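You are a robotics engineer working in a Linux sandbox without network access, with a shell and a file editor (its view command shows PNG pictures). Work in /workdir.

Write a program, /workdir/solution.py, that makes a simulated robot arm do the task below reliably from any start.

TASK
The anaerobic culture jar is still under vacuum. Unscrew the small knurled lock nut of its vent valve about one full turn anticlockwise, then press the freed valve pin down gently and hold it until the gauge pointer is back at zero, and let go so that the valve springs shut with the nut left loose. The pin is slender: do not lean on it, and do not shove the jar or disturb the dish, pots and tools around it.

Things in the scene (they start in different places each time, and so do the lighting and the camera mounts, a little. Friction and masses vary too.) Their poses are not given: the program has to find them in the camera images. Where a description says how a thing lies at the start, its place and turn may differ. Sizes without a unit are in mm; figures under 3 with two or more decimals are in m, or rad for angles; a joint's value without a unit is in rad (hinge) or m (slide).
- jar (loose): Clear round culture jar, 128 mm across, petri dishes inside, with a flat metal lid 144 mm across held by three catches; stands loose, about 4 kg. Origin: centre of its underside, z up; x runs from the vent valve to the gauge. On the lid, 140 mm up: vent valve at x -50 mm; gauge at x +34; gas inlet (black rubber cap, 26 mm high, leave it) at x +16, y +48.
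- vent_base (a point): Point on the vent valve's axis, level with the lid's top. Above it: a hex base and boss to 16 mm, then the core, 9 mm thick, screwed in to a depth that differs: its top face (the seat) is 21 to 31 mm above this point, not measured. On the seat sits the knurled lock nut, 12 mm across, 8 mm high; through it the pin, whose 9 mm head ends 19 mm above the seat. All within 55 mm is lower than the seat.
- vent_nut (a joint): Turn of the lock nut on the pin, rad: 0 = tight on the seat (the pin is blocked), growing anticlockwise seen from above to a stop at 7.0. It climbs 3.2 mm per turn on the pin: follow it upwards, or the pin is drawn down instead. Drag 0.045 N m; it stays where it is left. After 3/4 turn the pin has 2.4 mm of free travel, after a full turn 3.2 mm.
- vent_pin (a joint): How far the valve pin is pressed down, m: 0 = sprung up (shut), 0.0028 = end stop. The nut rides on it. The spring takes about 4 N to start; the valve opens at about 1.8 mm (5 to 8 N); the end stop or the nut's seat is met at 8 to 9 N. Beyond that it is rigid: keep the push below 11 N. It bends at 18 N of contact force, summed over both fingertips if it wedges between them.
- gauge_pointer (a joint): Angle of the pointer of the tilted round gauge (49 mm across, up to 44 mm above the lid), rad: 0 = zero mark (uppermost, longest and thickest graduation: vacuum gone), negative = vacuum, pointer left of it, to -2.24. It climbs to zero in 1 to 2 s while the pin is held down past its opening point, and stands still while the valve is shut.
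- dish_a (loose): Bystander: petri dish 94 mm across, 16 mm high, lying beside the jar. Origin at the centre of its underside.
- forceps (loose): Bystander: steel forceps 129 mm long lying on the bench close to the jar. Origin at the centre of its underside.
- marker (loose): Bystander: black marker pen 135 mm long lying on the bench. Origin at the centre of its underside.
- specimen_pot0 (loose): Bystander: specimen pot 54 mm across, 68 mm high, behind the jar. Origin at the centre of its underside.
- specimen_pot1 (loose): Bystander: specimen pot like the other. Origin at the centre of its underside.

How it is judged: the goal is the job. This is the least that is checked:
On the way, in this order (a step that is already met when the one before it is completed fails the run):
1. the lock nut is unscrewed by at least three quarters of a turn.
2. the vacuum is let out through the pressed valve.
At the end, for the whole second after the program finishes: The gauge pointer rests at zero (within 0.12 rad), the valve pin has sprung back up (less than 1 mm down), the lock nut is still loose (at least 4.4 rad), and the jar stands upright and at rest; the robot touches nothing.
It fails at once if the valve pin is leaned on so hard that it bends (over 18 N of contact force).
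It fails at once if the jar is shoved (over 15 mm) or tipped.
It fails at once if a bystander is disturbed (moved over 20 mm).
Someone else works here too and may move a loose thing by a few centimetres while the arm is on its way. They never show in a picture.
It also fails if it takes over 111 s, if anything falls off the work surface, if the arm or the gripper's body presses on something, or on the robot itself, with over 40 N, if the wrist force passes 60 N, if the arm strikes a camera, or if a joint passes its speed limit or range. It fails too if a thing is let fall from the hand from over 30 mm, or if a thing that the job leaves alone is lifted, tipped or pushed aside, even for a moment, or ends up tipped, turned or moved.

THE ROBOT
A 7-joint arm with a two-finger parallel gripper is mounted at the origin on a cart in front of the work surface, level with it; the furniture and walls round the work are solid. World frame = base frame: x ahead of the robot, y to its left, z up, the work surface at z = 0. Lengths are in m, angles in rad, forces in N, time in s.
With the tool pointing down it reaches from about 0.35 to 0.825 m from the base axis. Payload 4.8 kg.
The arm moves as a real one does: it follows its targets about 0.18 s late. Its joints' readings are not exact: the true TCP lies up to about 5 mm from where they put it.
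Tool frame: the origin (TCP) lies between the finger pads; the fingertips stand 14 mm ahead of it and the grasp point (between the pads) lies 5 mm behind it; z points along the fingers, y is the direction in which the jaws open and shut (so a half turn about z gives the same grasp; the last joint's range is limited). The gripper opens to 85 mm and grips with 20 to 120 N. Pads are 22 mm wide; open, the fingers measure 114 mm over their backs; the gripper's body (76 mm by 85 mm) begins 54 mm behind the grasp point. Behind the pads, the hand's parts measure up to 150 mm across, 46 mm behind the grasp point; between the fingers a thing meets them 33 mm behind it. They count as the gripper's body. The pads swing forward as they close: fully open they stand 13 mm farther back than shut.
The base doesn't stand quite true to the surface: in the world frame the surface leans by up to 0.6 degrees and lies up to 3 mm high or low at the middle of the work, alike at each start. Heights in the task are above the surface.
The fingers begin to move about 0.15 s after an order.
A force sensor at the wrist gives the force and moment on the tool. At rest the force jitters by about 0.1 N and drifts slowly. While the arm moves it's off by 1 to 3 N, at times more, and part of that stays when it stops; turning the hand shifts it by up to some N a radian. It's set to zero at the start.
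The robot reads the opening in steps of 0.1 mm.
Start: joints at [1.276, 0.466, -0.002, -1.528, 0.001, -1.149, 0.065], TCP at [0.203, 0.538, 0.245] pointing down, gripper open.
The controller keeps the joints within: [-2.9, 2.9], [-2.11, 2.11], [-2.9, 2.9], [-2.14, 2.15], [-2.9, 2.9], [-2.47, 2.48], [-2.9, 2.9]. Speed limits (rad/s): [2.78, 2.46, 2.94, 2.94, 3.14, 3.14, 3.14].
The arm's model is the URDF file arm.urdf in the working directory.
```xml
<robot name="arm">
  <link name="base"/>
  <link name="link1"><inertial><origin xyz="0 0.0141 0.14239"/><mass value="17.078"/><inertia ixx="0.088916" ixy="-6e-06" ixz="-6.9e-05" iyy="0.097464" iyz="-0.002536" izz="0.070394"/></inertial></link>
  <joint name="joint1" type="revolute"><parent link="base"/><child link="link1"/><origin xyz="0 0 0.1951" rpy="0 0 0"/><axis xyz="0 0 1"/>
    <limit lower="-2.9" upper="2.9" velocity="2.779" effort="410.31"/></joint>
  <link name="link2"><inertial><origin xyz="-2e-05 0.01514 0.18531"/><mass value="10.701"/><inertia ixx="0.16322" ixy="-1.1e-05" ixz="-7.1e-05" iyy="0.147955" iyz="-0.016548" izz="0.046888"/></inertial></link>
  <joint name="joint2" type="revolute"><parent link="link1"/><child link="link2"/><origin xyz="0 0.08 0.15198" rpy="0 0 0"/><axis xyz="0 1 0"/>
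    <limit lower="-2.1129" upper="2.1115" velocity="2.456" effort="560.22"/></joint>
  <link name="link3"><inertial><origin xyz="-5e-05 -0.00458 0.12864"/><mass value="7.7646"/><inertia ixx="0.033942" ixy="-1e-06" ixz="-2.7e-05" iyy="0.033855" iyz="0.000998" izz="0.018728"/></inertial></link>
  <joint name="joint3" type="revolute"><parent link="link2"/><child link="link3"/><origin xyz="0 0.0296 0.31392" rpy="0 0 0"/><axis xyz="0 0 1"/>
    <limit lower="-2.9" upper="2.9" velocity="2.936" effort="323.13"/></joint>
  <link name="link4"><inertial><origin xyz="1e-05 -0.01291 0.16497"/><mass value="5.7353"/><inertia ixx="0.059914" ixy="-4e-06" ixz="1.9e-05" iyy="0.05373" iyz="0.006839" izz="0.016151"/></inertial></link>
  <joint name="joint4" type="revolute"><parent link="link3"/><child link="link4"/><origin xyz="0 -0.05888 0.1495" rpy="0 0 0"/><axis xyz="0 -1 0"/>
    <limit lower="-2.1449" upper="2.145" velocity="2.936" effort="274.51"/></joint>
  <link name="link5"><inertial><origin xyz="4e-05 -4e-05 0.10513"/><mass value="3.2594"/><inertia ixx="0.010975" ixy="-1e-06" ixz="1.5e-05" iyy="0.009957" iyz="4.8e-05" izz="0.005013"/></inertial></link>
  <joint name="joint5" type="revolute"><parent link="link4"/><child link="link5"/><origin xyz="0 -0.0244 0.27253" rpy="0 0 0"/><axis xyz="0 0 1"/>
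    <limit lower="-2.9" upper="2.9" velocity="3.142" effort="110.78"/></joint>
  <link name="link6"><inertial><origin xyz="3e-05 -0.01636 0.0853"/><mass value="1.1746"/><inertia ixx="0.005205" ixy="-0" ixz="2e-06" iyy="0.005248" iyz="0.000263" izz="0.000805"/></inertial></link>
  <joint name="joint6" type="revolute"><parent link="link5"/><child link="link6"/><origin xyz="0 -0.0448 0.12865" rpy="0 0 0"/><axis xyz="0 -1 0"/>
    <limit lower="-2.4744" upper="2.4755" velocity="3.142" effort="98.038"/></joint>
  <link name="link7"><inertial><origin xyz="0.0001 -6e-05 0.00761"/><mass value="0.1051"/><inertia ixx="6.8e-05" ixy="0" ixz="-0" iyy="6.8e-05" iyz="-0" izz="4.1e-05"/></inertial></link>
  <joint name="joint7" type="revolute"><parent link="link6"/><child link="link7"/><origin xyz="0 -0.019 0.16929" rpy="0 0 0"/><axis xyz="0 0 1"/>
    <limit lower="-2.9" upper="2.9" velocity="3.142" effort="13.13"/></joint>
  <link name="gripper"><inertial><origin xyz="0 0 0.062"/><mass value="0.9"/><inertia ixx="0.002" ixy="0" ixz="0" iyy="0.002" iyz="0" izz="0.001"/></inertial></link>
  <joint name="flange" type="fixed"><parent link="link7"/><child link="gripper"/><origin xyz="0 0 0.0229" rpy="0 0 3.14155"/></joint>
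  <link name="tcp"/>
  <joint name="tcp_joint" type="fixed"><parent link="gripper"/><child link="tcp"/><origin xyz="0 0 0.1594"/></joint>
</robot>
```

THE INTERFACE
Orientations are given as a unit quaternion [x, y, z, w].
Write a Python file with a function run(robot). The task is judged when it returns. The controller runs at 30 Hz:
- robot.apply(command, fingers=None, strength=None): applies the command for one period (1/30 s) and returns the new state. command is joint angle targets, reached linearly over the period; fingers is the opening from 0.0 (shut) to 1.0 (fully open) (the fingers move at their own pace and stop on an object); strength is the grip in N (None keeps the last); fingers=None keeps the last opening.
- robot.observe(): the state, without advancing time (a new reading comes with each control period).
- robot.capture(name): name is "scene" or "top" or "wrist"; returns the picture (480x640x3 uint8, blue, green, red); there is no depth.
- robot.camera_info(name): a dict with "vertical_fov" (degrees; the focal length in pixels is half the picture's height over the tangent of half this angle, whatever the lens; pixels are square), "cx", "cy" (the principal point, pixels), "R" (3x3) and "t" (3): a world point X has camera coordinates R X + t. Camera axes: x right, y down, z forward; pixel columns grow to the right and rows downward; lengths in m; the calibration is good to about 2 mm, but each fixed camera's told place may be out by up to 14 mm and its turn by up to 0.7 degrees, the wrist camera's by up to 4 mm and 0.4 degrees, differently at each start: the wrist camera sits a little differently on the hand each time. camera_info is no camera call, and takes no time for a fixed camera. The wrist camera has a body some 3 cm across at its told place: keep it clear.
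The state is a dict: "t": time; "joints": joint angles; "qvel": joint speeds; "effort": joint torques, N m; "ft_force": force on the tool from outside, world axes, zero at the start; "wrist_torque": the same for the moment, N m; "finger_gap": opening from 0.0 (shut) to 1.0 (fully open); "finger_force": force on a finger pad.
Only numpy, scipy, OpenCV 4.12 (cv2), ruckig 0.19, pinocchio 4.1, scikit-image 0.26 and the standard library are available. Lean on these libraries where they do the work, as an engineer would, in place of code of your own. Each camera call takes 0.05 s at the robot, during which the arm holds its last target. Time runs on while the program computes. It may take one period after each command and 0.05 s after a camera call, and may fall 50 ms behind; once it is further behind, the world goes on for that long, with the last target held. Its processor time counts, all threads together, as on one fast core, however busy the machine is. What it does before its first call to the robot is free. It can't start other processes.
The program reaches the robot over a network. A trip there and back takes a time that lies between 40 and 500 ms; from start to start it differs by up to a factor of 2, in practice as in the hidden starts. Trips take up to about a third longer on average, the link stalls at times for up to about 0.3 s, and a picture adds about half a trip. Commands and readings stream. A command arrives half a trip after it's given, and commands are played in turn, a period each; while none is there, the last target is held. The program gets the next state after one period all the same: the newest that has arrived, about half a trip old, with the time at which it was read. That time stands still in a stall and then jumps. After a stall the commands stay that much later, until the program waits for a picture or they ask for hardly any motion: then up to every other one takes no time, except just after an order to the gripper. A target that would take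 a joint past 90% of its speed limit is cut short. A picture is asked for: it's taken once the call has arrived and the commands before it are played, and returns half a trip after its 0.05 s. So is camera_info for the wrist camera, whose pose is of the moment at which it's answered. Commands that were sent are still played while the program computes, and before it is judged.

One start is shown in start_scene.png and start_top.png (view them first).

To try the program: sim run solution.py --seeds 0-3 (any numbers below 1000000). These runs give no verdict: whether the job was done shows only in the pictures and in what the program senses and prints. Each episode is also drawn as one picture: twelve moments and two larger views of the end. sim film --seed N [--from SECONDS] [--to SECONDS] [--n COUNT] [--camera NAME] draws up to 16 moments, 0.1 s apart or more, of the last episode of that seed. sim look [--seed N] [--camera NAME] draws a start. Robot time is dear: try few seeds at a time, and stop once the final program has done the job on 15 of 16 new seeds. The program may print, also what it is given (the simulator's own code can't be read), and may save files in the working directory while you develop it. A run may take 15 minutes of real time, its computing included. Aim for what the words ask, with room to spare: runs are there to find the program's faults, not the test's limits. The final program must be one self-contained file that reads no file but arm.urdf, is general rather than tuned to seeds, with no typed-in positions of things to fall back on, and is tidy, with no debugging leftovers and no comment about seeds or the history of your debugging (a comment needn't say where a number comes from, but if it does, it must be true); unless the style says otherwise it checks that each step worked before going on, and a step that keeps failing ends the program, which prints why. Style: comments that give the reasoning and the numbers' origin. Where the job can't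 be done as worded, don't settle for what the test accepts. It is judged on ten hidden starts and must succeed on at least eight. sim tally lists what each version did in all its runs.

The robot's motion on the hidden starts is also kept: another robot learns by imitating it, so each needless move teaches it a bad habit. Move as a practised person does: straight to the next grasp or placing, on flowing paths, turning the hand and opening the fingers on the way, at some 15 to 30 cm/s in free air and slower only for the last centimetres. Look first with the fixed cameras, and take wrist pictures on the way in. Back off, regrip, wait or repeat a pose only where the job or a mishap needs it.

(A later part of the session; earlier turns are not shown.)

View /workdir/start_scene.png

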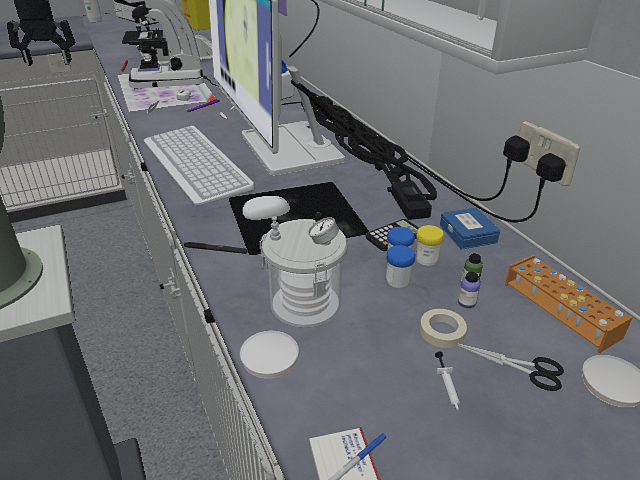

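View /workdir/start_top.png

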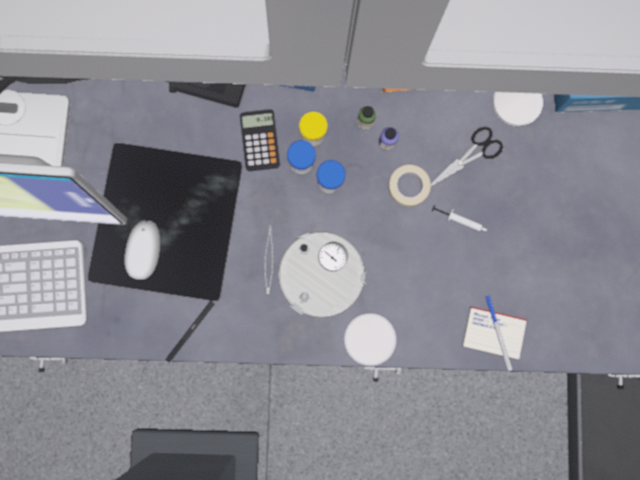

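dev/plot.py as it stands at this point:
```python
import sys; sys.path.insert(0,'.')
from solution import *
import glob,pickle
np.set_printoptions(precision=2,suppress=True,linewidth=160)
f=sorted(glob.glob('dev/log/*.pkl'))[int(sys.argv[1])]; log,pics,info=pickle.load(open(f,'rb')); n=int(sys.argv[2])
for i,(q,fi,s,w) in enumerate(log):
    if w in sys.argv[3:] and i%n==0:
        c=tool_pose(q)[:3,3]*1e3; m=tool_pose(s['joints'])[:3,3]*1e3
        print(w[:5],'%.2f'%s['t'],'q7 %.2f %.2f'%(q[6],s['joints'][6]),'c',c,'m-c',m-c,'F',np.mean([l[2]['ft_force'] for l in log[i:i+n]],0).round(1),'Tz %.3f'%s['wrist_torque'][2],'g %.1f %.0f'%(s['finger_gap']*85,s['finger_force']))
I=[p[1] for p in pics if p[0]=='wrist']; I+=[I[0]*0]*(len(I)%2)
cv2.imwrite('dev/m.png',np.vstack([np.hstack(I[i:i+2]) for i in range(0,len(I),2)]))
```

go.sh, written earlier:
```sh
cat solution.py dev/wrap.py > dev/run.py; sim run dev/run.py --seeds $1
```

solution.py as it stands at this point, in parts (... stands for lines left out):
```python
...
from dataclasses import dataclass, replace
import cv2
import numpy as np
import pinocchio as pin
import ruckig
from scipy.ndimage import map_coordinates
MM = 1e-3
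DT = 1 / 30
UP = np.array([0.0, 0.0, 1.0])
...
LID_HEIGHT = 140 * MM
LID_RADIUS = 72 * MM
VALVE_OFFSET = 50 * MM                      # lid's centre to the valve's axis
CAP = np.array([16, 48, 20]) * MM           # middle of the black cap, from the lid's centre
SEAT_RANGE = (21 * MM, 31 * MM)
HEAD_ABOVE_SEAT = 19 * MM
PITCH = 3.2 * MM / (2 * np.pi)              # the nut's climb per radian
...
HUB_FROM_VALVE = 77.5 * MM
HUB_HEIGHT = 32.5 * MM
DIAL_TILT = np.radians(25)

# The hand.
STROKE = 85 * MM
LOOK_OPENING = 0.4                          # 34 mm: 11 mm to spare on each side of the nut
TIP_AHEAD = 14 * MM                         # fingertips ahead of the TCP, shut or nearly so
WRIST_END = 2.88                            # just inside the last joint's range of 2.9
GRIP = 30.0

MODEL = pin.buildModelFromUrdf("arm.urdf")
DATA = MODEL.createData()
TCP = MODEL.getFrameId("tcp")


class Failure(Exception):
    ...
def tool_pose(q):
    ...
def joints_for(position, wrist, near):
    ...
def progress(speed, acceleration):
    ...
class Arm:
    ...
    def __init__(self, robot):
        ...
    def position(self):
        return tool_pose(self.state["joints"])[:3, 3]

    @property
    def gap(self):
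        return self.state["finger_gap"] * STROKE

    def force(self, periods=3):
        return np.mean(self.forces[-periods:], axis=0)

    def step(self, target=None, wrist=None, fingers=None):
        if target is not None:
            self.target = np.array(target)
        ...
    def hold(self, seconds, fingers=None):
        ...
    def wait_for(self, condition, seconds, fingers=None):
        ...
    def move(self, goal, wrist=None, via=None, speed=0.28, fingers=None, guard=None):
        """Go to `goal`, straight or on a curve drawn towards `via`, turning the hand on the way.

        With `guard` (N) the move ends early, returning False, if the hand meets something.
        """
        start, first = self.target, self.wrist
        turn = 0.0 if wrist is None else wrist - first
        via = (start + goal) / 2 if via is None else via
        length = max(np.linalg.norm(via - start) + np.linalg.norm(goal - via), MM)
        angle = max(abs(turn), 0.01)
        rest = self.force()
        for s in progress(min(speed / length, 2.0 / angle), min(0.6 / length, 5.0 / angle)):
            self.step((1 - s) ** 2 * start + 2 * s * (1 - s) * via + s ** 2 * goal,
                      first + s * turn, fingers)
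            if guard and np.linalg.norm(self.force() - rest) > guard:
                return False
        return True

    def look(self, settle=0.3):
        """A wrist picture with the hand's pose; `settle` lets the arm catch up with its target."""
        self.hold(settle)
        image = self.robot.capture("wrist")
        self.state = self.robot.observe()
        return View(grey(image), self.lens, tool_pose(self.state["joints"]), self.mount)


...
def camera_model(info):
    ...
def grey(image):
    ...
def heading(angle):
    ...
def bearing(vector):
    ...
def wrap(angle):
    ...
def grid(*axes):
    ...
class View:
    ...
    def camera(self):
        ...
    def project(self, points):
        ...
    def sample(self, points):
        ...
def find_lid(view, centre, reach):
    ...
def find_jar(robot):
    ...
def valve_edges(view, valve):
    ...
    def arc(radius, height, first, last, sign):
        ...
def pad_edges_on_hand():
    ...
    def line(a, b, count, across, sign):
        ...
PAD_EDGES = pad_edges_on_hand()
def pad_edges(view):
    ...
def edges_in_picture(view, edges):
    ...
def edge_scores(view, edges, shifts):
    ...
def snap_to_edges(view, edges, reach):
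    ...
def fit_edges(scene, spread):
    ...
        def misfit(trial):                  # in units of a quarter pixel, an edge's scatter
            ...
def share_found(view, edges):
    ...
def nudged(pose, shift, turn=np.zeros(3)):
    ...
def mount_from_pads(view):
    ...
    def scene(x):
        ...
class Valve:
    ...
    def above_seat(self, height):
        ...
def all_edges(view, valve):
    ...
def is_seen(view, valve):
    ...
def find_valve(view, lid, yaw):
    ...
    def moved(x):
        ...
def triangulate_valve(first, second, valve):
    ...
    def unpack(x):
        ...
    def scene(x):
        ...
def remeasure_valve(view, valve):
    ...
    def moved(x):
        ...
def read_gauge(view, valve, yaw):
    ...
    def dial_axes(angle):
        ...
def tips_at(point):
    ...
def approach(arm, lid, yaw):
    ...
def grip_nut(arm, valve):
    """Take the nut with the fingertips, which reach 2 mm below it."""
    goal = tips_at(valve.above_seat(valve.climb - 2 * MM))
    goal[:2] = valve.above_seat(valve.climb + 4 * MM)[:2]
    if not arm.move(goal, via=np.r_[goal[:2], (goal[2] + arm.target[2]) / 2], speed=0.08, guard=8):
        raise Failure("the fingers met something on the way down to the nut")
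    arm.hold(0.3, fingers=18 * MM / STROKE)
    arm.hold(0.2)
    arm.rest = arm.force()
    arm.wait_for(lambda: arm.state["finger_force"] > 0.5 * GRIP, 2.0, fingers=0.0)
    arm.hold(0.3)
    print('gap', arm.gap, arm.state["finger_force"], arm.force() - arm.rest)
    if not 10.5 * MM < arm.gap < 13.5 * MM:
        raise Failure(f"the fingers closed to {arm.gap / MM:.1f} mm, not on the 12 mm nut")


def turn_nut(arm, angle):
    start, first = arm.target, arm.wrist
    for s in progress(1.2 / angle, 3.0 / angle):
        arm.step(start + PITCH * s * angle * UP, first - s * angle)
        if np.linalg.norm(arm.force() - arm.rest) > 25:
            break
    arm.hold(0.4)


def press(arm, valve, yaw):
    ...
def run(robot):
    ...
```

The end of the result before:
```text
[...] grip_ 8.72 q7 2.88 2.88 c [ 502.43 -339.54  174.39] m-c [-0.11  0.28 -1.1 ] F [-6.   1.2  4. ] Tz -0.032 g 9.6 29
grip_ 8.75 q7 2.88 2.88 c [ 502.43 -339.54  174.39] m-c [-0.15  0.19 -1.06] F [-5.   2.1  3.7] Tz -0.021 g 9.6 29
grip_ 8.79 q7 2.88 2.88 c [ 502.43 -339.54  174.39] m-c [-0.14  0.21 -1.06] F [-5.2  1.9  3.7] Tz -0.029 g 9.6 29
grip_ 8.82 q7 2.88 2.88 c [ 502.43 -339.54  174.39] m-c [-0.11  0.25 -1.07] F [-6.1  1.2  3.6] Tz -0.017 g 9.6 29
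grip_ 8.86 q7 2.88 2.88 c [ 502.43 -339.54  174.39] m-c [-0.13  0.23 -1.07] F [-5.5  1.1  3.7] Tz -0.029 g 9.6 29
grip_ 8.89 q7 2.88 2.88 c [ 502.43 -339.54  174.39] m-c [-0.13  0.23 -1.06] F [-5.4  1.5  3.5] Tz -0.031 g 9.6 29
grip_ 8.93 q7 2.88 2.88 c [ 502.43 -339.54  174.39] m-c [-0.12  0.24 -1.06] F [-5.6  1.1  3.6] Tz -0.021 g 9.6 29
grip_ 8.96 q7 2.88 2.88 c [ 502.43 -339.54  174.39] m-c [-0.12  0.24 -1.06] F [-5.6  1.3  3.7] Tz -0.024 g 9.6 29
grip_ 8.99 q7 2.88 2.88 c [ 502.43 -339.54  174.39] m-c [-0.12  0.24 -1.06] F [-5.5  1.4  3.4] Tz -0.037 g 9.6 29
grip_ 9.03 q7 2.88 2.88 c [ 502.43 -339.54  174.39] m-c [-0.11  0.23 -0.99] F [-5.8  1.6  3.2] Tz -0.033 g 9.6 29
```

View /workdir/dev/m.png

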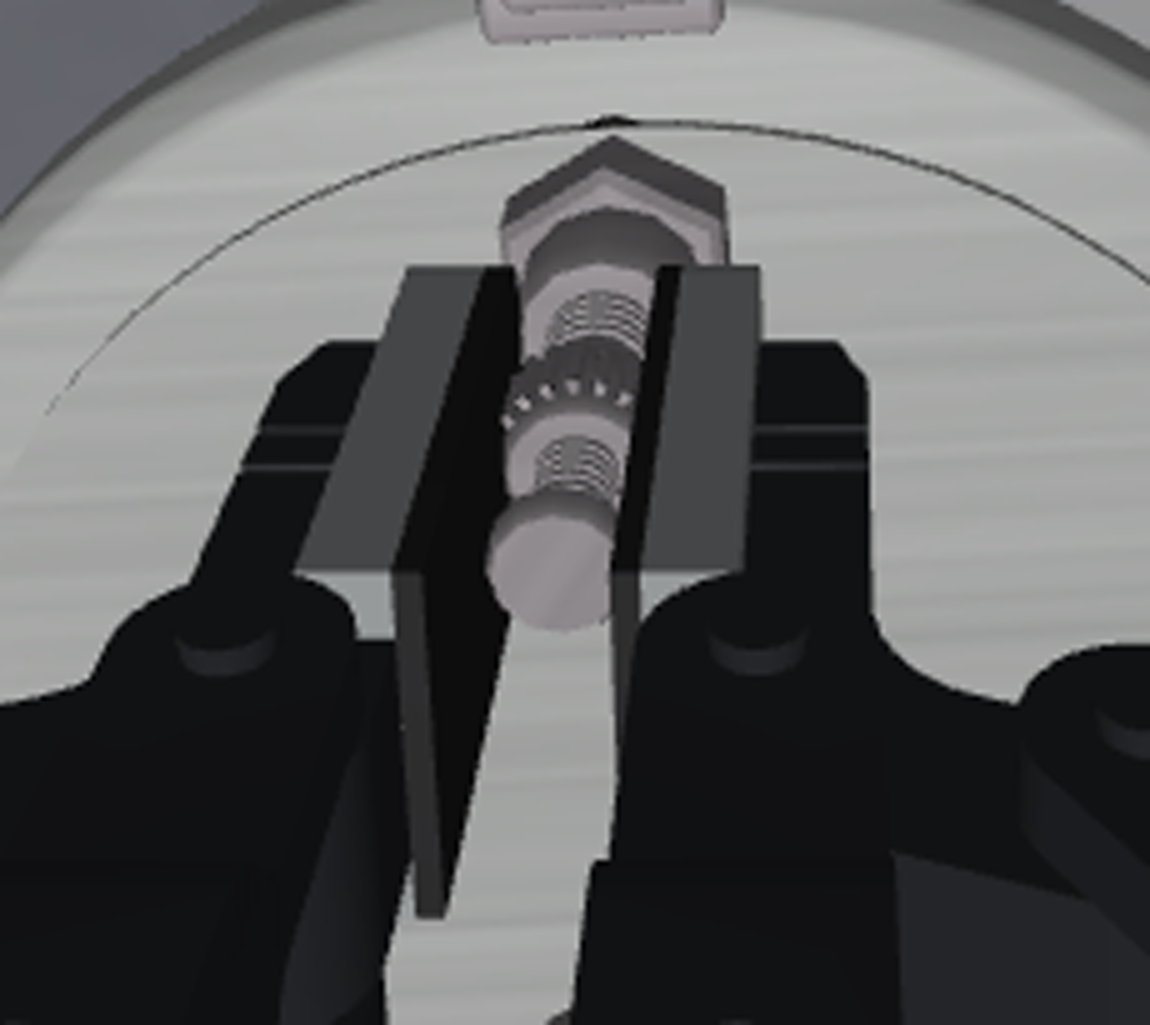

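```bash
cd /workdir; python3 - <<'E'
s=open('solution.py').read()
s=s.replace("GRIP = 30.0","GRIP = 20.0")
a=s.index("    arm.hold(0.3, fingers=18"); b=s.index("def turn_nut")
s=s[:a]+'''    arm.wait_for(arm.arrived, 1.0, fingers=16 * MM / STROKE)
    arm.hold(0.2)
    arm.rest = arm.force()
    for gap in np.linspace(16, 10.2, 30):
        arm.step(fingers=gap * MM / STROKE)
    arm.hold(0.6)
    print('gap', arm.gap, arm.state["finger_force"], arm.force() - arm.rest)
    arm.target[2] = arm.position[2]


'''+s[b:]
s=s.replace('''    def force(self''','''    def arrived(self):
        return (np.linalg.norm(self.position - self.target) < 2 * MM
                and abs(self.state["joints"][6] - self.wrist) < 0.02)

    def force(self''')
s=s.replace("        self.hold(settle)\n","        self.hold(settle)\n        self.wait_for(self.arrived, 1.0)\n")
s=s.replace("min(0.6 / length, 5.0 / angle)","min(min(0.6, 4 * length) / length, 5.0 / angle)")
open('solution.py','w').write(s)
E
sh dev/go.sh 3; python3 dev/plot.py -1 4 grip_nut turn_nut run press
```

View /workdir/dev/m.png

```text
seed 3: ran (36.68 s, 0.07 s of it while the program computed)
  peaks (forces smoothed over 0.04 s; joint_speed as a share of its limit): {'wrist_N': 18.88, 'joint_speed': 0.62}
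  printed:
    Valve(base=array([ 0.5022, -0.3408,  0.1388]), seat=np.float64(0.024787356909191007), axis=array([-0.0082,  0.0044,  1.    ]), climb=0.0) -0.19301931859574784
    gap 0.010570257611241217 15.145976543426514 [0.4847 2.2313 2.5085]
    Valve(base=array([ 0.5029, -0.3412,  0.1388]), seat=np.float64(0.024787356909191007), axis=array([-0.0091,  0.0046,  1.    ]), climb=np.float64(0.002911102819852059))
    head [ 0.5025 -0.341   0.1966] -0.228757501678275
    0.04630911844190433
    0.04586880479403249
    0.03795226793317557
    dev/log/1799215133289.pkl
seed 3 drawn, picture: /workdir/pics/film_5_3.png
1 run
grip_ 8.54 q7 2.88 2.88 c [ 502.   -340.63  175.64] m-c [-0.18  0.35  1.23] F [-0.7 -0.  -0.5] Tz 0.006 g 33.9 0
grip_ 8.71 q7 2.88 2.88 c [ 502.   -340.63  175.64] m-c [0.18 0.15 0.26] F [-0.8 -0.  -0.4] Tz 0.006 g 33.9 0
grip_ 8.84 q7 2.88 2.88 c [ 502.   -340.63  175.64] m-c [0.33 0.07 0.24] F [-0.9 -0.  -0.3] Tz 0.003 g 18.3 0
grip_ 8.97 q7 2.88 2.88 c [ 502.   -340.63  175.64] m-c [0.3  0.09 0.2 ] F [-0.8  0.1 -0.2] Tz -0.006 g 16.0 0
grip_ 9.11 q7 2.88 2.88 c [ 502.   -340.63  175.64] m-c [0.27 0.11 0.17] F [-0.9  0.1 -0.3] Tz -0.000 g 15.5 0
grip_ 9.24 q7 2.88 2.88 c [ 502.   -340.63  175.64] m-c [0.26 0.11 0.17] F [-0.9 -0.  -0.4] Tz 0.006 g 14.7 0
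grip_ 9.38 q7 2.88 2.88 c [ 502.   -340.63  175.64] m-c [0.25 0.11 0.17] F [-0.9  0.1 -0.2] Tz 0.004 g 14.0 0
grip_ 9.50 q7 2.88 2.88 c [ 502.   -340.63  175.64] m-c [0.24 0.12 0.16] F [-0.9 -0.1 -0. ] Tz -0.003 g 13.3 0
grip_ 9.64 q7 2.88 2.88 c [ 502.   -340.63  175.64] m-c [-0.09 -0.25  0.23] F [-0.7  0.5 -0.2] Tz 0.005 g 12.4 0
grip_ 9.76 q7 2.88 2.88 c [ 502.   -340.63  175.64] m-c [-0.14 -0.28  0.23] F [-0.2  2.1  0.5] Tz 0.004 g 11.7 2
grip_ 9.89 q7 2.88 2.88 c [ 502.   -340.63  175.64] m-c [-0.14 -0.28  0.23] F [-0.1  2.3  1.7] Tz -0.009 g 11.0 9
grip_ 10.04 q7 2.88 2.88 c [ 502.   -340.63  175.64] m-c [-0.13 -0.28  0.24] F [-0.1  2.5  2.1] Tz 0.000 g 10.6 15
grip_ 10.16 q7 2.88 2.88 c [ 502.   -340.63  175.64] m-c [-0.13 -0.28  0.24] F [-0.2  2.4  2.1] Tz -0.004 g 10.6 15
grip_ 10.31 q7 2.88 2.88 c [ 502.   -340.63  175.64] m-c [-0.14 -0.28  0.23] F [-0.1  2.3  2.4] Tz -0.002 g 10.6 15
turn_ 10.43 q7 2.87 2.88 c [ 502.   -340.63  175.87] m-c [-0.15 -0.27 -0.12] F [0.6 2.2 7.4] Tz 0.000 g 10.6 15
turn_ 10.56 q7 2.83 2.88 c [ 502.   -340.63  175.9 ] m-c [-0.18 -0.26 -0.34] F [ 1.   2.1 10.3] Tz 0.003 g 10.6 16
turn_ 10.71 q7 2.73 2.88 c [ 502.   -340.63  175.95] m-c [-0.17 -0.26 -0.39] F [ 1.   2.2 10. ] Tz -0.014 g 10.6 16
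turn_ 10.83 q7 2.58 2.85 c [ 502.   -340.63  176.02] m-c [-0.17 -0.28 -0.46] F [ 0.9  1.9 10. ] Tz -0.047 g 10.6 16
turn_ 10.97 q7 2.42 2.76 c [ 502.   -340.63  176.11] m-c [-0.18 -0.28 -0.54] F [ 0.9  1.2 10. ] Tz -0.057 g 10.6 16
turn_ 11.08 q7 2.26 2.66 c [ 502.   -340.63  176.19] m-c [-0.18 -0.29 -0.62] F [0.8 1.1 9.2] Tz -0.056 g 10.6 16
turn_ 11.23 q7 2.10 2.49 c [ 502.   -340.63  176.27] m-c [-0.18 -0.3  -0.7 ] F [ 0.3 -0.7  9.8] Tz -0.065 g 10.6 16
turn_ 11.36 q7 1.94 2.37 c [ 502.   -340.63  176.35] m-c [-0.17 -0.31 -0.78] F [ 0.4 -1.5  9.7] Tz -0.053 g 10.6 16
turn_ 11.50 q7 1.78 2.22 c [ 502.   -340.63  176.43] m-c [-0.17 -0.32 -0.85] F [ 0.9 -2.4  9.9] Tz -0.054 g 10.6 16
turn_ 11.62 q7 1.62 2.07 c [ 502.   -340.63  176.51] m-c [-0.17 -0.33 -0.93] F [ 1.9 -3.4  9.4] Tz -0.057 g 10.6 16
turn_ 11.77 q7 1.46 1.90 c [ 502.   -340.63  176.59] m-c [-0.16 -0.35 -1.  ] F [ 2.1 -4.4  9. ] Tz -0.063 g 10.6 16
turn_ 11.91 q7 1.30 1.73 c [ 502.   -340.63  176.68] m-c [-0.15 -0.36 -1.08] F [ 3.9 -4.8  9.2] Tz -0.066 g 10.6 16
turn_ 12.03 q7 1.14 1.59 c [ 502.   -340.63  176.76] m-c [-0.14 -0.36 -1.16] F [ 4.1 -6.2  9.3] Tz -0.060 g 10.6 16
turn_ 12.17 q7 0.98 1.42 c [ 502.   -340.63  176.84] m-c [-0.13 -0.37 -1.24] F [ 4.  -6.3 10. ] Tz -0.062 g 10.6 16
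turn_ 12.31 q7 0.82 1.25 c [ 502.   -340.63  176.92] m-c [-0.12 -0.37 -1.32] F [ 4.9 -6.1  9.3] Tz -0.049 g 10.6 16
turn_ 12.44 q7 0.66 1.09 c [ 502.   -340.63  177.  ] m-c [-0.11 -0.37 -1.4 ] F [ 5.9 -6.5  8.9] Tz -0.051 g 10.6 16
turn_ 12.55 q7 0.50 0.96 c [ 502.   -340.63  177.08] m-c [-0.1  -0.37 -1.47] F [ 6.7 -6.   8.9] Tz -0.075 g 10.6 16
turn_ 12.69 q7 0.34 0.79 c [ 502.   -340.63  177.16] m-c [-0.09 -0.36 -1.56] F [ 7.1 -5.   9.1] Tz -0.066 g 10.6 16
turn_ 12.82 q7 0.18 0.64 c [ 502.   -340.63  177.25] m-c [-0.08 -0.35 -1.64] F [ 7.9 -5.1  8.3] Tz -0.060 g 10.6 16
turn_ 12.97 q7 0.02 0.46 c [ 502.   -340.63  177.33] m-c [-0.08 -0.34 -1.72] F [ 8.6 -4.4  9.3] Tz -0.072 g 10.6 16
turn_ 13.09 q7 -0.14 0.31 c [ 502.   -340.63  177.41] m-c [-0.08 -0.34 -1.81] F [ 7.9 -3.9  8.9] Tz -0.069 g 10.6 16
turn_ 13.24 q7 -0.30 0.13 c [ 502.   -340.63  177.49] m-c [-0.07 -0.32 -1.89] F [ 7.3 -4.2  9.1] Tz -0.066 g 10.6 16
turn_ 13.36 q7 -0.46 -0.01 c [ 502.   -340.63  177.57] m-c [-0.07 -0.31 -1.97] F [ 8.9 -2.8  9.7] Tz -0.060 g 10.6 16
turn_ 13.48 q7 -0.62 -0.16 c [ 502.   -340.63  177.65] m-c [-0.06 -0.3  -2.05] F [ 8.5 -2.2  7.9] Tz -0.060 g 10.6 16
turn_ 13.64 q7 -0.78 -0.35 c [ 502.   -340.63  177.74] m-c [-0.06 -0.29 -2.13] F [ 8.9 -1.4  9.6] Tz -0.075 g 10.6 16
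turn_ 13.78 q7 -0.94 -0.51 c [ 502.   -340.63  177.82] m-c [-0.06 -0.29 -2.22] F [ 8.6 -1.2 10.5] Tz -0.065 g 10.6 16
turn_ 13.90 q7 -1.10 -0.66 c [ 502.   -340.63  177.9 ] m-c [-0.05 -0.28 -2.3 ] F [ 8.5  0.8 10.1] Tz -0.078 g 10.6 16
turn_ 14.04 q7 -1.26 -0.83 c [ 502.   -340.63  177.98] m-c [-0.05 -0.27 -2.39] F [ 7.2  2.4 10.9] Tz -0.061 g 10.6 16
turn_ 14.18 q7 -1.42 -0.99 c [ 502.   -340.63  178.06] m-c [-0.05 -0.26 -2.46] F [ 8.5  2.2 10.2] Tz -0.066 g 10.6 16
turn_ 14.30 q7 -1.58 -1.14 c [ 502.   -340.63  178.14] m-c [-0.05 -0.25 -2.55] F [ 9.2  3.6 11. ] Tz -0.073 g 10.6 16
turn_ 14.44 q7 -1.74 -1.31 c [ 502.   -340.63  178.22] m-c [-0.06 -0.23 -2.64] F [ 8.4  4.4 11. ] Tz -0.078 g 10.6 16
turn_ 14.57 q7 -1.90 -1.46 c [ 502.   -340.63  178.31] m-c [-0.05 -0.22 -2.72] F [ 8.2  3.5 11.1] Tz -0.065 g 10.6 16
turn_ 14.71 q7 -2.06 -1.63 c [ 502.   -340.63  178.39] m-c [-0.06 -0.23 -2.8 ] F [ 7.4  5.5 11.6] Tz -0.071 g 10.6 16
turn_ 14.82 q7 -2.22 -1.76 c [ 502.   -340.63  178.47] m-c [-0.07 -0.21 -2.89] F [ 6.8  4.9 11.4] Tz -0.072 g 10.6 16
turn_ 14.93 q7 -2.38 -1.90 c [ 502.   -340.63  178.55] m-c [-0.07 -0.21 -2.97] F [ 5.9  5.1 12.2] Tz -0.059 g 10.6 16
turn_ 14.93 q7 -2.54 -1.90 c [ 502.   -340.63  178.63] m-c [-0.07 -0.21 -3.06] F [ 6.3  5.7 12.7] Tz -0.059 g 10.6 16
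turn_ 15.24 q7 -2.69 -2.24 c [ 502.   -340.63  178.71] m-c [-0.1  -0.21 -3.14] F [ 4.9  5.7 12. ] Tz -0.064 g 10.6 16
turn_ 15.37 q7 -2.81 -2.31 c [ 502.   -340.63  178.77] m-c [-0.1  -0.21 -3.19] F [ 5.3  6.4 12.1] Tz -0.070 g 10.6 16
turn_ 15.48 q7 -2.87 -2.43 c [ 502.   -340.63  178.8 ] m-c [-0.11 -0.21 -3.23] F [ 5.1  5.9 12.2] Tz -0.069 g 10.6 16
turn_ 15.62 q7 -2.88 -2.58 c [ 502.   -340.63  178.8 ] m-c [-0.11 -0.22 -3.23] F [ 4.6  6.  14.1] Tz -0.074 g 10.6 16
turn_ 15.77 q7 -2.88 -2.73 c [ 502.   -340.63  178.8 ] m-c [-0.12 -0.23 -3.22] F [ 2.7  5.4 15.4] Tz -0.081 g 10.6 16
turn_ 15.91 q7 -2.88 -2.82 c [ 502.   -340.63  178.8 ] m-c [-0.13 -0.24 -3.21] F [ 2.5  5.  16.9] Tz -0.084 g 10.6 16
turn_ 16.04 q7 -2.88 -2.86 c [ 502.   -340.63  178.8 ] m-c [-0.12 -0.24 -3.21] F [ 1.8  5.2 17.1] Tz -0.073 g 10.6 16
run 16.18 q7 -2.88 -2.87 c [ 502.   -340.63  178.8 ] m-c [-0.13 -0.25 -3.2 ] F [ 2.1  5.2 17.7] Tz -0.070 g 10.6 16
run 16.29 q7 -2.88 -2.88 c [ 502.   -340.63  178.8 ] m-c [-0.13 -0.25 -3.2 ] F [ 2.2  4.8 16.9] Tz -0.063 g 10.6 16
run 16.43 q7 -2.88 -2.88 c [ 502.   -340.63  178.8 ] m-c [-0.3  -0.23 -3.36] F [-1.   0.2 -0.3] Tz 0.001 g 14.1 0
run 16.56 q7 -2.88 -2.88 c [ 502.   -340.63  178.8 ] m-c [-0.26 -0.25 -3.32] F [-0.9  0.1 -0.1] Tz -0.005 g 32.4 0
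run 16.71 q7 -2.88 -2.88 c [ 502.   -340.63  178.8 ] m-c [-1.31  0.38 -3.31] F [-0.7 -0.1 -0.2] Tz 0.010 g 33.9 0
run 16.84 q7 -2.88 -2.88 c [ 502.   -340.63  178.8 ] m-c [-1.73  0.62 -3.31] F [-0.7  0.4 -0.5] Tz 0.009 g 33.9 0
run 16.97 q7 -2.88 -2.88 c [ 502.   -340.63  178.8 ] m-c [-1.84  0.7  -2.9 ] F [-0.6  0.2 -0. ] Tz 0.010 g 33.9 0
run 17.10 q7 -2.88 -2.88 c [ 502.   -340.63  178.8 ] m-c [-1.69  0.59 -1.7 ] F [-0.4  0.2 -0.3] Tz 0.003 g 33.9 0
press 18.68 q7 -1.82 -1.92 c [ 502.49 -341.    202.56] m-c [-0.04 -0.29 -1.65] F [-0.2  0.4 -0.8] Tz 0.004 g 33.9 0
press 18.82 q7 -1.82 -1.85 c [ 502.49 -341.    202.56] m-c [-0.01 -0.31 -0.11] F [-0.1  0.  -0.3] Tz 0.004 g 33.9 0
press 18.96 q7 -1.82 -1.83 c [ 502.49 -341.    202.56] m-c [-0.1  -0.25  0.1 ] F [ 0.1 -0.  -0.2] Tz 0.003 g 33.9 0
press 19.07 q7 -1.82 -1.83 c [ 502.49 -341.    202.56] m-c [0.02 0.17 0.02] F [-0.1 -0.1 -0.5] Tz -0.001 g 33.9 0
press 19.22 q7 -1.82 -1.83 c [ 502.49 -341.    202.56] m-c [0.   0.17 0.02] F [-0.1 -0.2 -0.4] Tz -0.008 g 23.3 0
press 19.35 q7 -1.82 -1.83 c [ 502.49 -341.    202.56] m-c [0.   0.17 0.03] F [-0.1 -0.2 -0.3] Tz -0.011 g 3.4 0
press 19.49 q7 -1.82 -1.82 c [ 502.49 -341.    202.56] m-c [0.   0.18 0.02] F [-0.1 -0.1 -0.3] Tz -0.012 g 0.0 0
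press 19.62 q7 -1.82 -1.82 c [ 502.49 -341.    202.56] m-c [-0.    0.18  0.02] F [-0.  -0.1 -0.2] Tz 0.007 g 0.0 0
press 19.76 q7 -1.82 -1.82 c [ 502.49 -341.    202.46] m-c [0.   0.18 0.12] F [ 0.  -0.2 -0.3] Tz 0.002 g 0.0 0
press 19.89 q7 -1.82 -1.82 c [ 502.49 -341.    202.26] m-c [0.   0.18 0.32] F [-0.1 -0.2 -0.3] Tz -0.002 g 0.0 0
press 19.99 q7 -1.82 -1.82 c [ 502.49 -341.    202.06] m-c [0.01 0.18 0.53] F [-0.1 -0.1 -0.2] Tz -0.002 g 0.0 0
press 20.15 q7 -1.82 -1.82 c [ 502.49 -341.    201.86] m-c [-0.    0.18  0.72] F [-0.2 -0.1 -0.4] Tz 0.002 g 0.0 0
press 20.28 q7 -1.82 -1.82 c [ 502.49 -341.    201.66] m-c [0.   0.17 0.93] F [-0.2 -0.  -0.4] Tz -0.002 g 0.0 0
press 20.41 q7 -1.82 -1.82 c [ 502.49 -341.    201.46] m-c [0.   0.17 1.13] F [-0.2 -0.1 -0.3] Tz 0.008 g 0.0 0
press 20.56 q7 -1.82 -1.82 c [ 502.49 -341.    201.26] m-c [-0.    0.18  1.32] F [-0.2 -0.1 -0.4] Tz 0.002 g 0.0 0
press 20.68 q7 -1.82 -1.82 c [ 502.49 -341.    201.06] m-c [0.   0.18 1.52] F [-0.1 -0.1 -0.3] Tz -0.002 g 0.0 0
press 20.82 q7 -1.82 -1.82 c [ 502.49 -341.    200.86] m-c [-0.    0.17  1.73] F [ 0.1 -0.  -0.3] Tz 0.007 g 0.0 0
press 20.95 q7 -1.82 -1.82 c [ 502.49 -341.    200.66] m-c [0.   0.18 1.92] F [-0.2 -0.  -0.3] Tz 0.004 g 0.0 0
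press 21.08 q7 -1.82 -1.82 c [ 502.49 -341.    200.46] m-c [ 0.65 -0.21  2.13] F [-0.2 -0.1 -0.2] Tz 0.000 g 0.0 0
press 21.21 q7 -1.82 -1.82 c [ 502.49 -341.    200.26] m-c [ 0.93 -0.37  2.32] F [-0.1 -0.  -0.2] Tz -0.005 g 0.0 0
press 21.36 q7 -1.82 -1.82 c [ 502.49 -341.    200.06] m-c [ 1.17 -0.51  2.45] F [-0.2  0.1  0.1] Tz -0.004 g 0.0 0
press 21.49 q7 -1.82 -1.82 c [ 502.49 -341.    199.86] m-c [ 1.19 -0.53  1.89] F [-0.1  0.  -0. ] Tz 0.009 g 0.0 0
press 21.62 q7 -1.82 -1.82 c [ 502.49 -341.    199.66] m-c [ 1.19 -0.53  1.3 ] F [-0.1 -0.1 -0.1] Tz -0.011 g 0.0 0
press 21.76 q7 -1.82 -1.82 c [ 502.49 -341.    199.46] m-c [ 1.29 -0.58  1.25] F [ 0.2 -0.2  0.1] Tz 0.001 g 0.0 0
press 21.88 q7 -1.82 -1.82 c [ 502.49 -341.    199.26] m-c [ 0.73 -0.26  0.92] F [ 0.   0.1 -0.3] Tz -0.004 g 0.0 0
press 22.02 q7 -1.82 -1.82 c [ 502.49 -341.    199.06] m-c [0.1  0.12 0.53] F [-0.  -0.1 -0.5] Tz 0.003 g 0.0 0
press 22.16 q7 -1.82 -1.82 c [ 502.49 -341.    198.86] m-c [-0.04 -0.34  0.76] F [-0.1 -0.  -0.4] Tz 0.005 g 0.0 0
press 22.28 q7 -1.82 -1.82 c [ 502.49 -341.    198.66] m-c [ 0.03 -0.27  0.85] F [-0.3  0.3  0. ] Tz -0.008 g 0.0 0
press 22.42 q7 -1.82 -1.82 c [ 502.49 -341.    198.46] m-c [0.23 0.06 0.69] F [-0.2 -0.1  0.1] Tz 0.003 g 0.0 0
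press 22.54 q7 -1.82 -1.82 c [ 502.49 -341.    198.26] m-c [0.13 0.12 0.29] F [ 0.  -0.   0.1] Tz -0.007 g 0.0 0
press 22.68 q7 -1.82 -1.82 c [ 502.49 -341.    198.06] m-c [0.09 0.13 0.17] F [-0. -0. -0.] Tz -0.007 g 0.0 0
press 22.81 q7 -1.82 -1.82 c [ 502.49 -341.    197.86] m-c [0.12 0.12 0.31] F [ 0.   0.  -0.1] Tz -0.001 g 0.0 0
press 22.96 q7 -1.82 -1.82 c [ 502.49 -341.    197.66] m-c [0.15 0.1  0.41] F [ 0.1 -0.  -0.1] Tz -0.004 g 0.0 0
press 23.09 q7 -1.82 -1.82 c [ 502.49 -341.    197.46] m-c [0.17 0.09 0.53] F [ 0.1  0.  -0.3] Tz -0.005 g 0.0 0
press 23.22 q7 -1.82 -1.82 c [ 502.49 -341.    197.26] m-c [0.2  0.07 0.65] F [ 0.2  0.  -0.2] Tz -0.001 g 0.0 0
press 23.36 q7 -1.82 -1.82 c [ 502.49 -341.    197.06] m-c [0.22 0.05 0.78] F [ 0.3  0.  -0. ] Tz -0.004 g 0.0 0
press 23.49 q7 -1.82 -1.82 c [ 502.49 -341.    196.86] m-c [0.17 0.09 0.5 ] F [ 0.1  0.  -0.2] Tz -0.005 g 0.0 0
press 23.62 q7 -1.82 -1.82 c [ 502.49 -341.    196.66] m-c [0.09 0.14 0.17] F [ 0.1  0.1 -0.2] Tz -0.001 g 0.0 0
press 23.76 q7 -1.82 -1.82 c [ 502.49 -341.    196.46] m-c [0.1  0.14 0.18] F [ 0.1  0.2 -0.2] Tz 0.003 g 0.0 0
press 23.86 q7 -1.82 -1.82 c [ 502.49 -341.    196.26] m-c [0.12 0.12 0.33] F [ 0.1  0.3 -0.1] Tz 0.002 g 0.0 0
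press 24.02 q7 -1.82 -1.82 c [ 502.49 -341.    196.06] m-c [0.15 0.11 0.44] F [ 0.1  0.2 -0. ] Tz -0.008 g 0.0 0
press 24.16 q7 -1.82 -1.82 c [ 502.49 -341.    195.86] m-c [0.17 0.09 0.56] F [-0.   0.  -0.2] Tz -0.003 g 0.0 0
press 24.29 q7 -1.82 -1.82 c [ 502.49 -341.    195.66] m-c [0.2  0.07 0.69] F [-0.   0.1 -0.2] Tz -0.004 g 0.0 0
press 24.43 q7 -1.82 -1.82 c [ 502.49 -341.    195.46] m-c [0.23 0.06 0.8 ] F [-0.1  0.1  0.1] Tz 0.011 g 0.0 0
press 24.55 q7 -1.82 -1.82 c [ 502.49 -341.    195.26] m-c [0.17 0.1  0.5 ] F [-0.   0.2  1.7] Tz 0.005 g 0.0 0
press 24.69 q7 -1.82 -1.82 c [ 502.49 -341.    195.09] m-c [0.14 0.11 0.2 ] F [-0.7  0.6  3.6] Tz 0.014 g 0.0 2
press 24.82 q7 -1.82 -1.82 c [ 502.49 -341.    195.03] m-c [0.17 0.09 0.25] F [-1.6  1.4  3.5] Tz -0.000 g 0.0 2
press 24.96 q7 -1.82 -1.82 c [ 502.49 -341.    194.96] m-c [0.22 0.06 0.31] F [-2.6  2.1  3.6] Tz 0.010 g -0.0 2
press 25.07 q7 -1.82 -1.82 c [ 502.49 -341.    194.89] m-c [0.24 0.05 0.36] F [-1.   1.   3.6] Tz -0.003 g -0.0 2
press 25.23 q7 -1.82 -1.82 c [ 502.49 -341.    194.83] m-c [0.13 0.11 0.04] F [0.  0.3 4. ] Tz -0.006 g -0.0 2
press 25.33 q7 -1.82 -1.82 c [ 502.49 -341.    194.76] m-c [0.13 0.11 0.1 ] F [-0.   0.4  4. ] Tz 0.002 g -0.0 2
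press 25.48 q7 -1.82 -1.82 c [ 502.49 -341.    194.69] m-c [0.13 0.11 0.18] F [-0.   0.3  4.1] Tz 0.004 g -0.0 2
press 25.62 q7 -1.82 -1.82 c [ 502.49 -341.    194.63] m-c [0.13 0.11 0.24] F [-0.   0.3  4.1] Tz -0.004 g -0.0 2
press 25.76 q7 -1.82 -1.82 c [ 502.49 -341.    194.56] m-c [0.1  0.07 0.32] F [2.1 3.  4.2] Tz -0.002 g -0.0 2
press 25.88 q7 -1.82 -1.82 c [ 502.49 -341.    194.49] m-c [ 0.01 -0.02  0.38] F [3.2 3.  4.1] Tz -0.009 g 0.0 2
press 26.01 q7 -1.82 -1.82 c [ 502.49 -341.    194.43] m-c [-0.06  0.01  0.04] F [3.  3.  4.2] Tz -0.012 g 0.0 2
press 26.14 q7 -1.82 -1.82 c [ 502.49 -341.    194.36] m-c [ 0.04  0.02 -0.18] F [0.9 0.2 4.5] Tz 0.007 g 0.0 2
press 26.27 q7 -1.82 -1.82 c [ 502.49 -341.    194.29] m-c [ 0.08  0.1  -0.12] F [ 0.5 -0.6  4.6] Tz 0.002 g 0.0 2
press 26.43 q7 -1.82 -1.82 c [ 502.49 -341.    194.23] m-c [ 0.08  0.11 -0.06] F [ 0.3 -0.7  4.5] Tz 0.011 g 0.0 2
press 26.56 q7 -1.82 -1.82 c [ 502.49 -341.    194.16] m-c [0.06 0.08 0.01] F [2.3 1.7 4.6] Tz 0.008 g 0.0 2
press 26.68 q7 -1.82 -1.82 c [ 502.49 -341.    194.09] m-c [-0.02 -0.    0.1 ] F [1.7 3.4 4.6] Tz -0.006 g 0.0 2
press 26.82 q7 -1.82 -1.82 c [ 502.49 -341.    194.03] m-c [ 0.08 -0.07  0.15] F [0.4 4.2 4.5] Tz 0.008 g 0.0 2
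press 26.95 q7 -1.82 -1.82 c [ 502.49 -341.    193.96] m-c [ 0.09 -0.06  0.21] F [0.5 4.2 4.4] Tz -0.001 g 0.0 2
press 27.09 q7 -1.82 -1.82 c [ 502.49 -341.    193.89] m-c [ 0.08 -0.06  0.28] F [0.7 3.9 4.6] Tz 0.010 g 0.0 2
press 27.23 q7 -1.82 -1.82 c [ 502.49 -341.    193.83] m-c [ 0.03 -0.03  0.08] F [2.5 2.8 4.8] Tz 0.001 g 0.0 3
press 27.36 q7 -1.82 -1.82 c [ 502.49 -341.    193.76] m-c [-0.02 -0.   -0.  ] F [2.9 2.6 5.1] Tz -0.002 g 0.0 3
press 27.49 q7 -1.82 -1.82 c [ 502.49 -341.    193.69] m-c [-0.02 -0.    0.06] F [2.8 2.6 5.1] Tz 0.004 g 0.0 3
press 27.62 q7 -1.82 -1.82 c [ 502.49 -341.    193.63] m-c [-0.02 -0.    0.13] F [2.7 2.5 5.1] Tz -0.005 g 0.0 3
press 27.74 q7 -1.82 -1.82 c [ 502.49 -341.    193.56] m-c [-0.02 -0.    0.2 ] F [2.8 2.5 5.2] Tz -0.005 g 0.0 3
press 27.89 q7 -1.82 -1.82 c [ 502.49 -341.    193.49] m-c [-0.02 -0.    0.26] F [2.8 2.5 5.1] Tz 0.007 g 0.0 3
press 27.99 q7 -1.82 -1.82 c [ 502.49 -341.    193.43] m-c [-0.02 -0.    0.33] F [2.7 2.6 5.2] Tz 0.003 g 0.0 3
press 28.12 q7 -1.82 -1.82 c [ 502.49 -341.    193.36] m-c [-0.02 -0.    0.4 ] F [2.8 2.4 5.1] Tz 0.007 g 0.0 3
press 28.29 q7 -1.82 -1.82 c [ 502.49 -341.    193.29] m-c [-0.02 -0.    0.46] F [1.  3.7 5.4] Tz 0.003 g 0.0 3
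press 28.42 q7 -1.82 -1.82 c [ 502.49 -341.    193.23] m-c [ 0.08 -0.06  0.51] F [0.2 4.4 5.4] Tz -0.001 g 0.0 3
press 28.55 q7 -1.82 -1.82 c [ 502.49 -341.    193.16] m-c [ 0.09 -0.06  0.58] F [0.2 4.3 5.3] Tz 0.003 g 0.0 3
press 28.68 q7 -1.82 -1.82 c [ 502.49 -341.    193.09] m-c [ 0.08 -0.07  0.65] F [0.1 4.3 5.3] Tz -0.012 g 0.0 3
press 28.82 q7 -1.82 -1.82 c [ 502.49 -341.    193.03] m-c [ 0.08 -0.07  0.71] F [0.2 4.3 5.4] Tz -0.008 g 0.0 3
press 28.96 q7 -1.82 -1.82 c [ 502.49 -341.    192.96] m-c [ 0.08 -0.07  0.78] F [0.2 4.5 5.2] Tz 0.006 g 0.0 3
press 29.08 q7 -1.82 -1.82 c [ 502.49 -341.    192.89] m-c [ 0.09 -0.07  0.85] F [0.3 4.3 5.4] Tz 0.001 g 0.0 3
press 29.23 q7 -1.82 -1.82 c [ 502.49 -341.    192.83] m-c [ 0.09 -0.06  0.91] F [0.2 4.4 5.3] Tz 0.005 g 0.0 3
press 29.36 q7 -1.82 -1.82 c [ 502.49 -341.    192.76] m-c [ 0.09 -0.06  0.98] F [0.3 4.2 5.9] Tz -0.003 g 0.0 3
press 29.49 q7 -1.82 -1.82 c [ 502.49 -341.    192.69] m-c [ 0.02 -0.03  0.73] F [1.9 3.4 7.5] Tz -0.016 g 0.0 4
press 29.59 q7 -1.82 -1.82 c [ 502.49 -341.    192.63] m-c [ 0.02 -0.03  0.72] F [1.8 3.4 7.8] Tz 0.003 g 0.0 4
press 29.73 q7 -1.82 -1.82 c [ 502.49 -341.    192.56] m-c [ 0.01 -0.03  0.78] F [1.8 3.4 7.8] Tz -0.008 g 0.0 4
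press 29.88 q7 -1.82 -1.82 c [ 502.49 -341.    192.49] m-c [ 0.02 -0.03  0.85] F [1.8 3.4 7.8] Tz 0.006 g 0.0 4
press 30.01 q7 -1.82 -1.82 c [ 502.49 -341.    192.43] m-c [ 0.01 -0.03  0.92] F [1.8 3.4 7.8] Tz 0.000 g 0.0 4
press 30.15 q7 -1.82 -1.82 c [ 502.49 -341.    192.36] m-c [ 0.02 -0.03  0.99] F [1.8 3.3 7.8] Tz 0.005 g 0.0 4
press 30.29 q7 -1.82 -1.82 c [ 502.49 -341.    192.29] m-c [ 0.02 -0.03  1.05] F [1.7 3.3 7.8] Tz -0.002 g 0.0 4
press 30.42 q7 -1.82 -1.82 c [ 502.49 -341.    192.23] m-c [ 0.02 -0.03  1.12] F [1.8 3.4 7.8] Tz -0.002 g 0.0 4
press 30.56 q7 -1.82 -1.82 c [ 502.49 -341.    192.16] m-c [ 0.11 -0.09  1.17] F [-0.6  4.9  7.9] Tz -0.008 g 0.0 4
press 30.68 q7 -1.82 -1.82 c [ 502.49 -341.    192.09] m-c [ 0.12 -0.09  1.23] F [-0.8  5.2  7.9] Tz -0.001 g 0.0 4
press 30.82 q7 -1.82 -1.82 c [ 502.49 -341.    192.03] m-c [ 0.12 -0.09  1.31] F [-0.6  5.1  7.9] Tz -0.000 g 0.0 4
press 30.94 q7 -1.82 -1.82 c [ 502.49 -341.    191.96] m-c [ 0.11 -0.09  1.37] F [-0.7  5.1  7.9] Tz -0.002 g 0.0 4
press 31.07 q7 -1.82 -1.82 c [ 502.49 -341.    191.89] m-c [ 0.12 -0.09  1.44] F [-0.6  5.1  7.8] Tz -0.010 g 0.0 4
press 31.23 q7 -1.82 -1.82 c [ 502.49 -341.    191.83] m-c [ 0.12 -0.09  1.5 ] F [-0.3  4.9  7.9] Tz 0.012 g 0.0 4
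press 31.34 q7 -1.82 -1.82 c [ 502.49 -341.    191.76] m-c [ 0.06 -0.06  1.25] F [-0.8  5.2  8.3] Tz -0.010 g 0.0 4
press 31.49 q7 -1.82 -1.82 c [ 502.49 -341.    191.69] m-c [ 0.13 -0.1   1.  ] F [-0.9  5.4  8.6] Tz -0.007 g 0.0 4
press 31.59 q7 -1.82 -1.82 c [ 502.49 -341.    191.63] m-c [ 0.13 -0.1   1.05] F [-0.7  5.4  8.5] Tz 0.001 g 0.0 4
press 31.76 q7 -1.82 -1.82 c [ 502.49 -341.    191.56] m-c [ 0.09 -0.08  1.08] F [ 0.3  4.4 11.6] Tz -0.004 g 0.0 4
press 31.89 q7 -1.82 -1.82 c [ 502.49 -341.    191.53] m-c [ 0.06 -0.07  0.89] F [ 0.6  4.6 15.9] Tz -0.001 g 0.0 8
press 32.01 q7 -1.82 -1.82 c [ 502.49 -341.    191.53] m-c [ 0.06 -0.06  0.88] F [ 0.5  4.5 16. ] Tz 0.001 g 0.0 8
press 32.16 q7 -1.82 -1.82 c [ 502.49 -341.    191.53] m-c [ 0.06 -0.06  0.88] F [ 0.5  4.5 15.9] Tz -0.002 g 0.0 8
press 32.28 q7 -1.82 -1.82 c [ 502.49 -341.    191.53] m-c [ 0.06 -0.07  0.88] F [ 0.6  4.5 16. ] Tz -0.007 g 0.0 8
press 32.67 q7 -1.82 -1.82 c [ 502.49 -341.    191.53] m-c [ 0.06 -0.07  0.88] F [ 0.4  4.6 16. ] Tz -0.002 g 0.0 8
press 32.82 q7 -1.82 -1.82 c [ 502.49 -341.    191.53] m-c [ 0.06 -0.07  0.88] F [ 0.5  4.6 15.9] Tz 0.014 g 0.0 8
press 32.94 q7 -1.82 -1.82 c [ 502.49 -341.    191.53] m-c [ 0.06 -0.07  0.89] F [ 0.4  4.5 16. ] Tz 0.004 g 0.0 8
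press 33.08 q7 -1.82 -1.82 c [ 502.49 -341.    191.53] m-c [ 0.06 -0.07  0.89] F [ 0.5  4.6 15.9] Tz 0.003 g 0.0 8
press 34.67 q7 -1.82 -1.82 c [ 502.49 -341.    236.56] m-c [ 0.1  -0.13 -0.51] F [ 0.  -0.  -0.4] Tz -0.001 g 0.0 0
press 34.78 q7 -1.82 -1.82 c [ 502.49 -341.    236.56] m-c [-0.06 -0.04 -0.05] F [ 0.1 -0.  -0.3] Tz 0.008 g 0.0 0
press 34.93 q7 -1.82 -1.82 c [ 502.49 -341.    236.56] m-c [-0.14  0.01  0.11] F [ 0.1  0.1 -0.3] Tz 0.007 g 0.0 0
```

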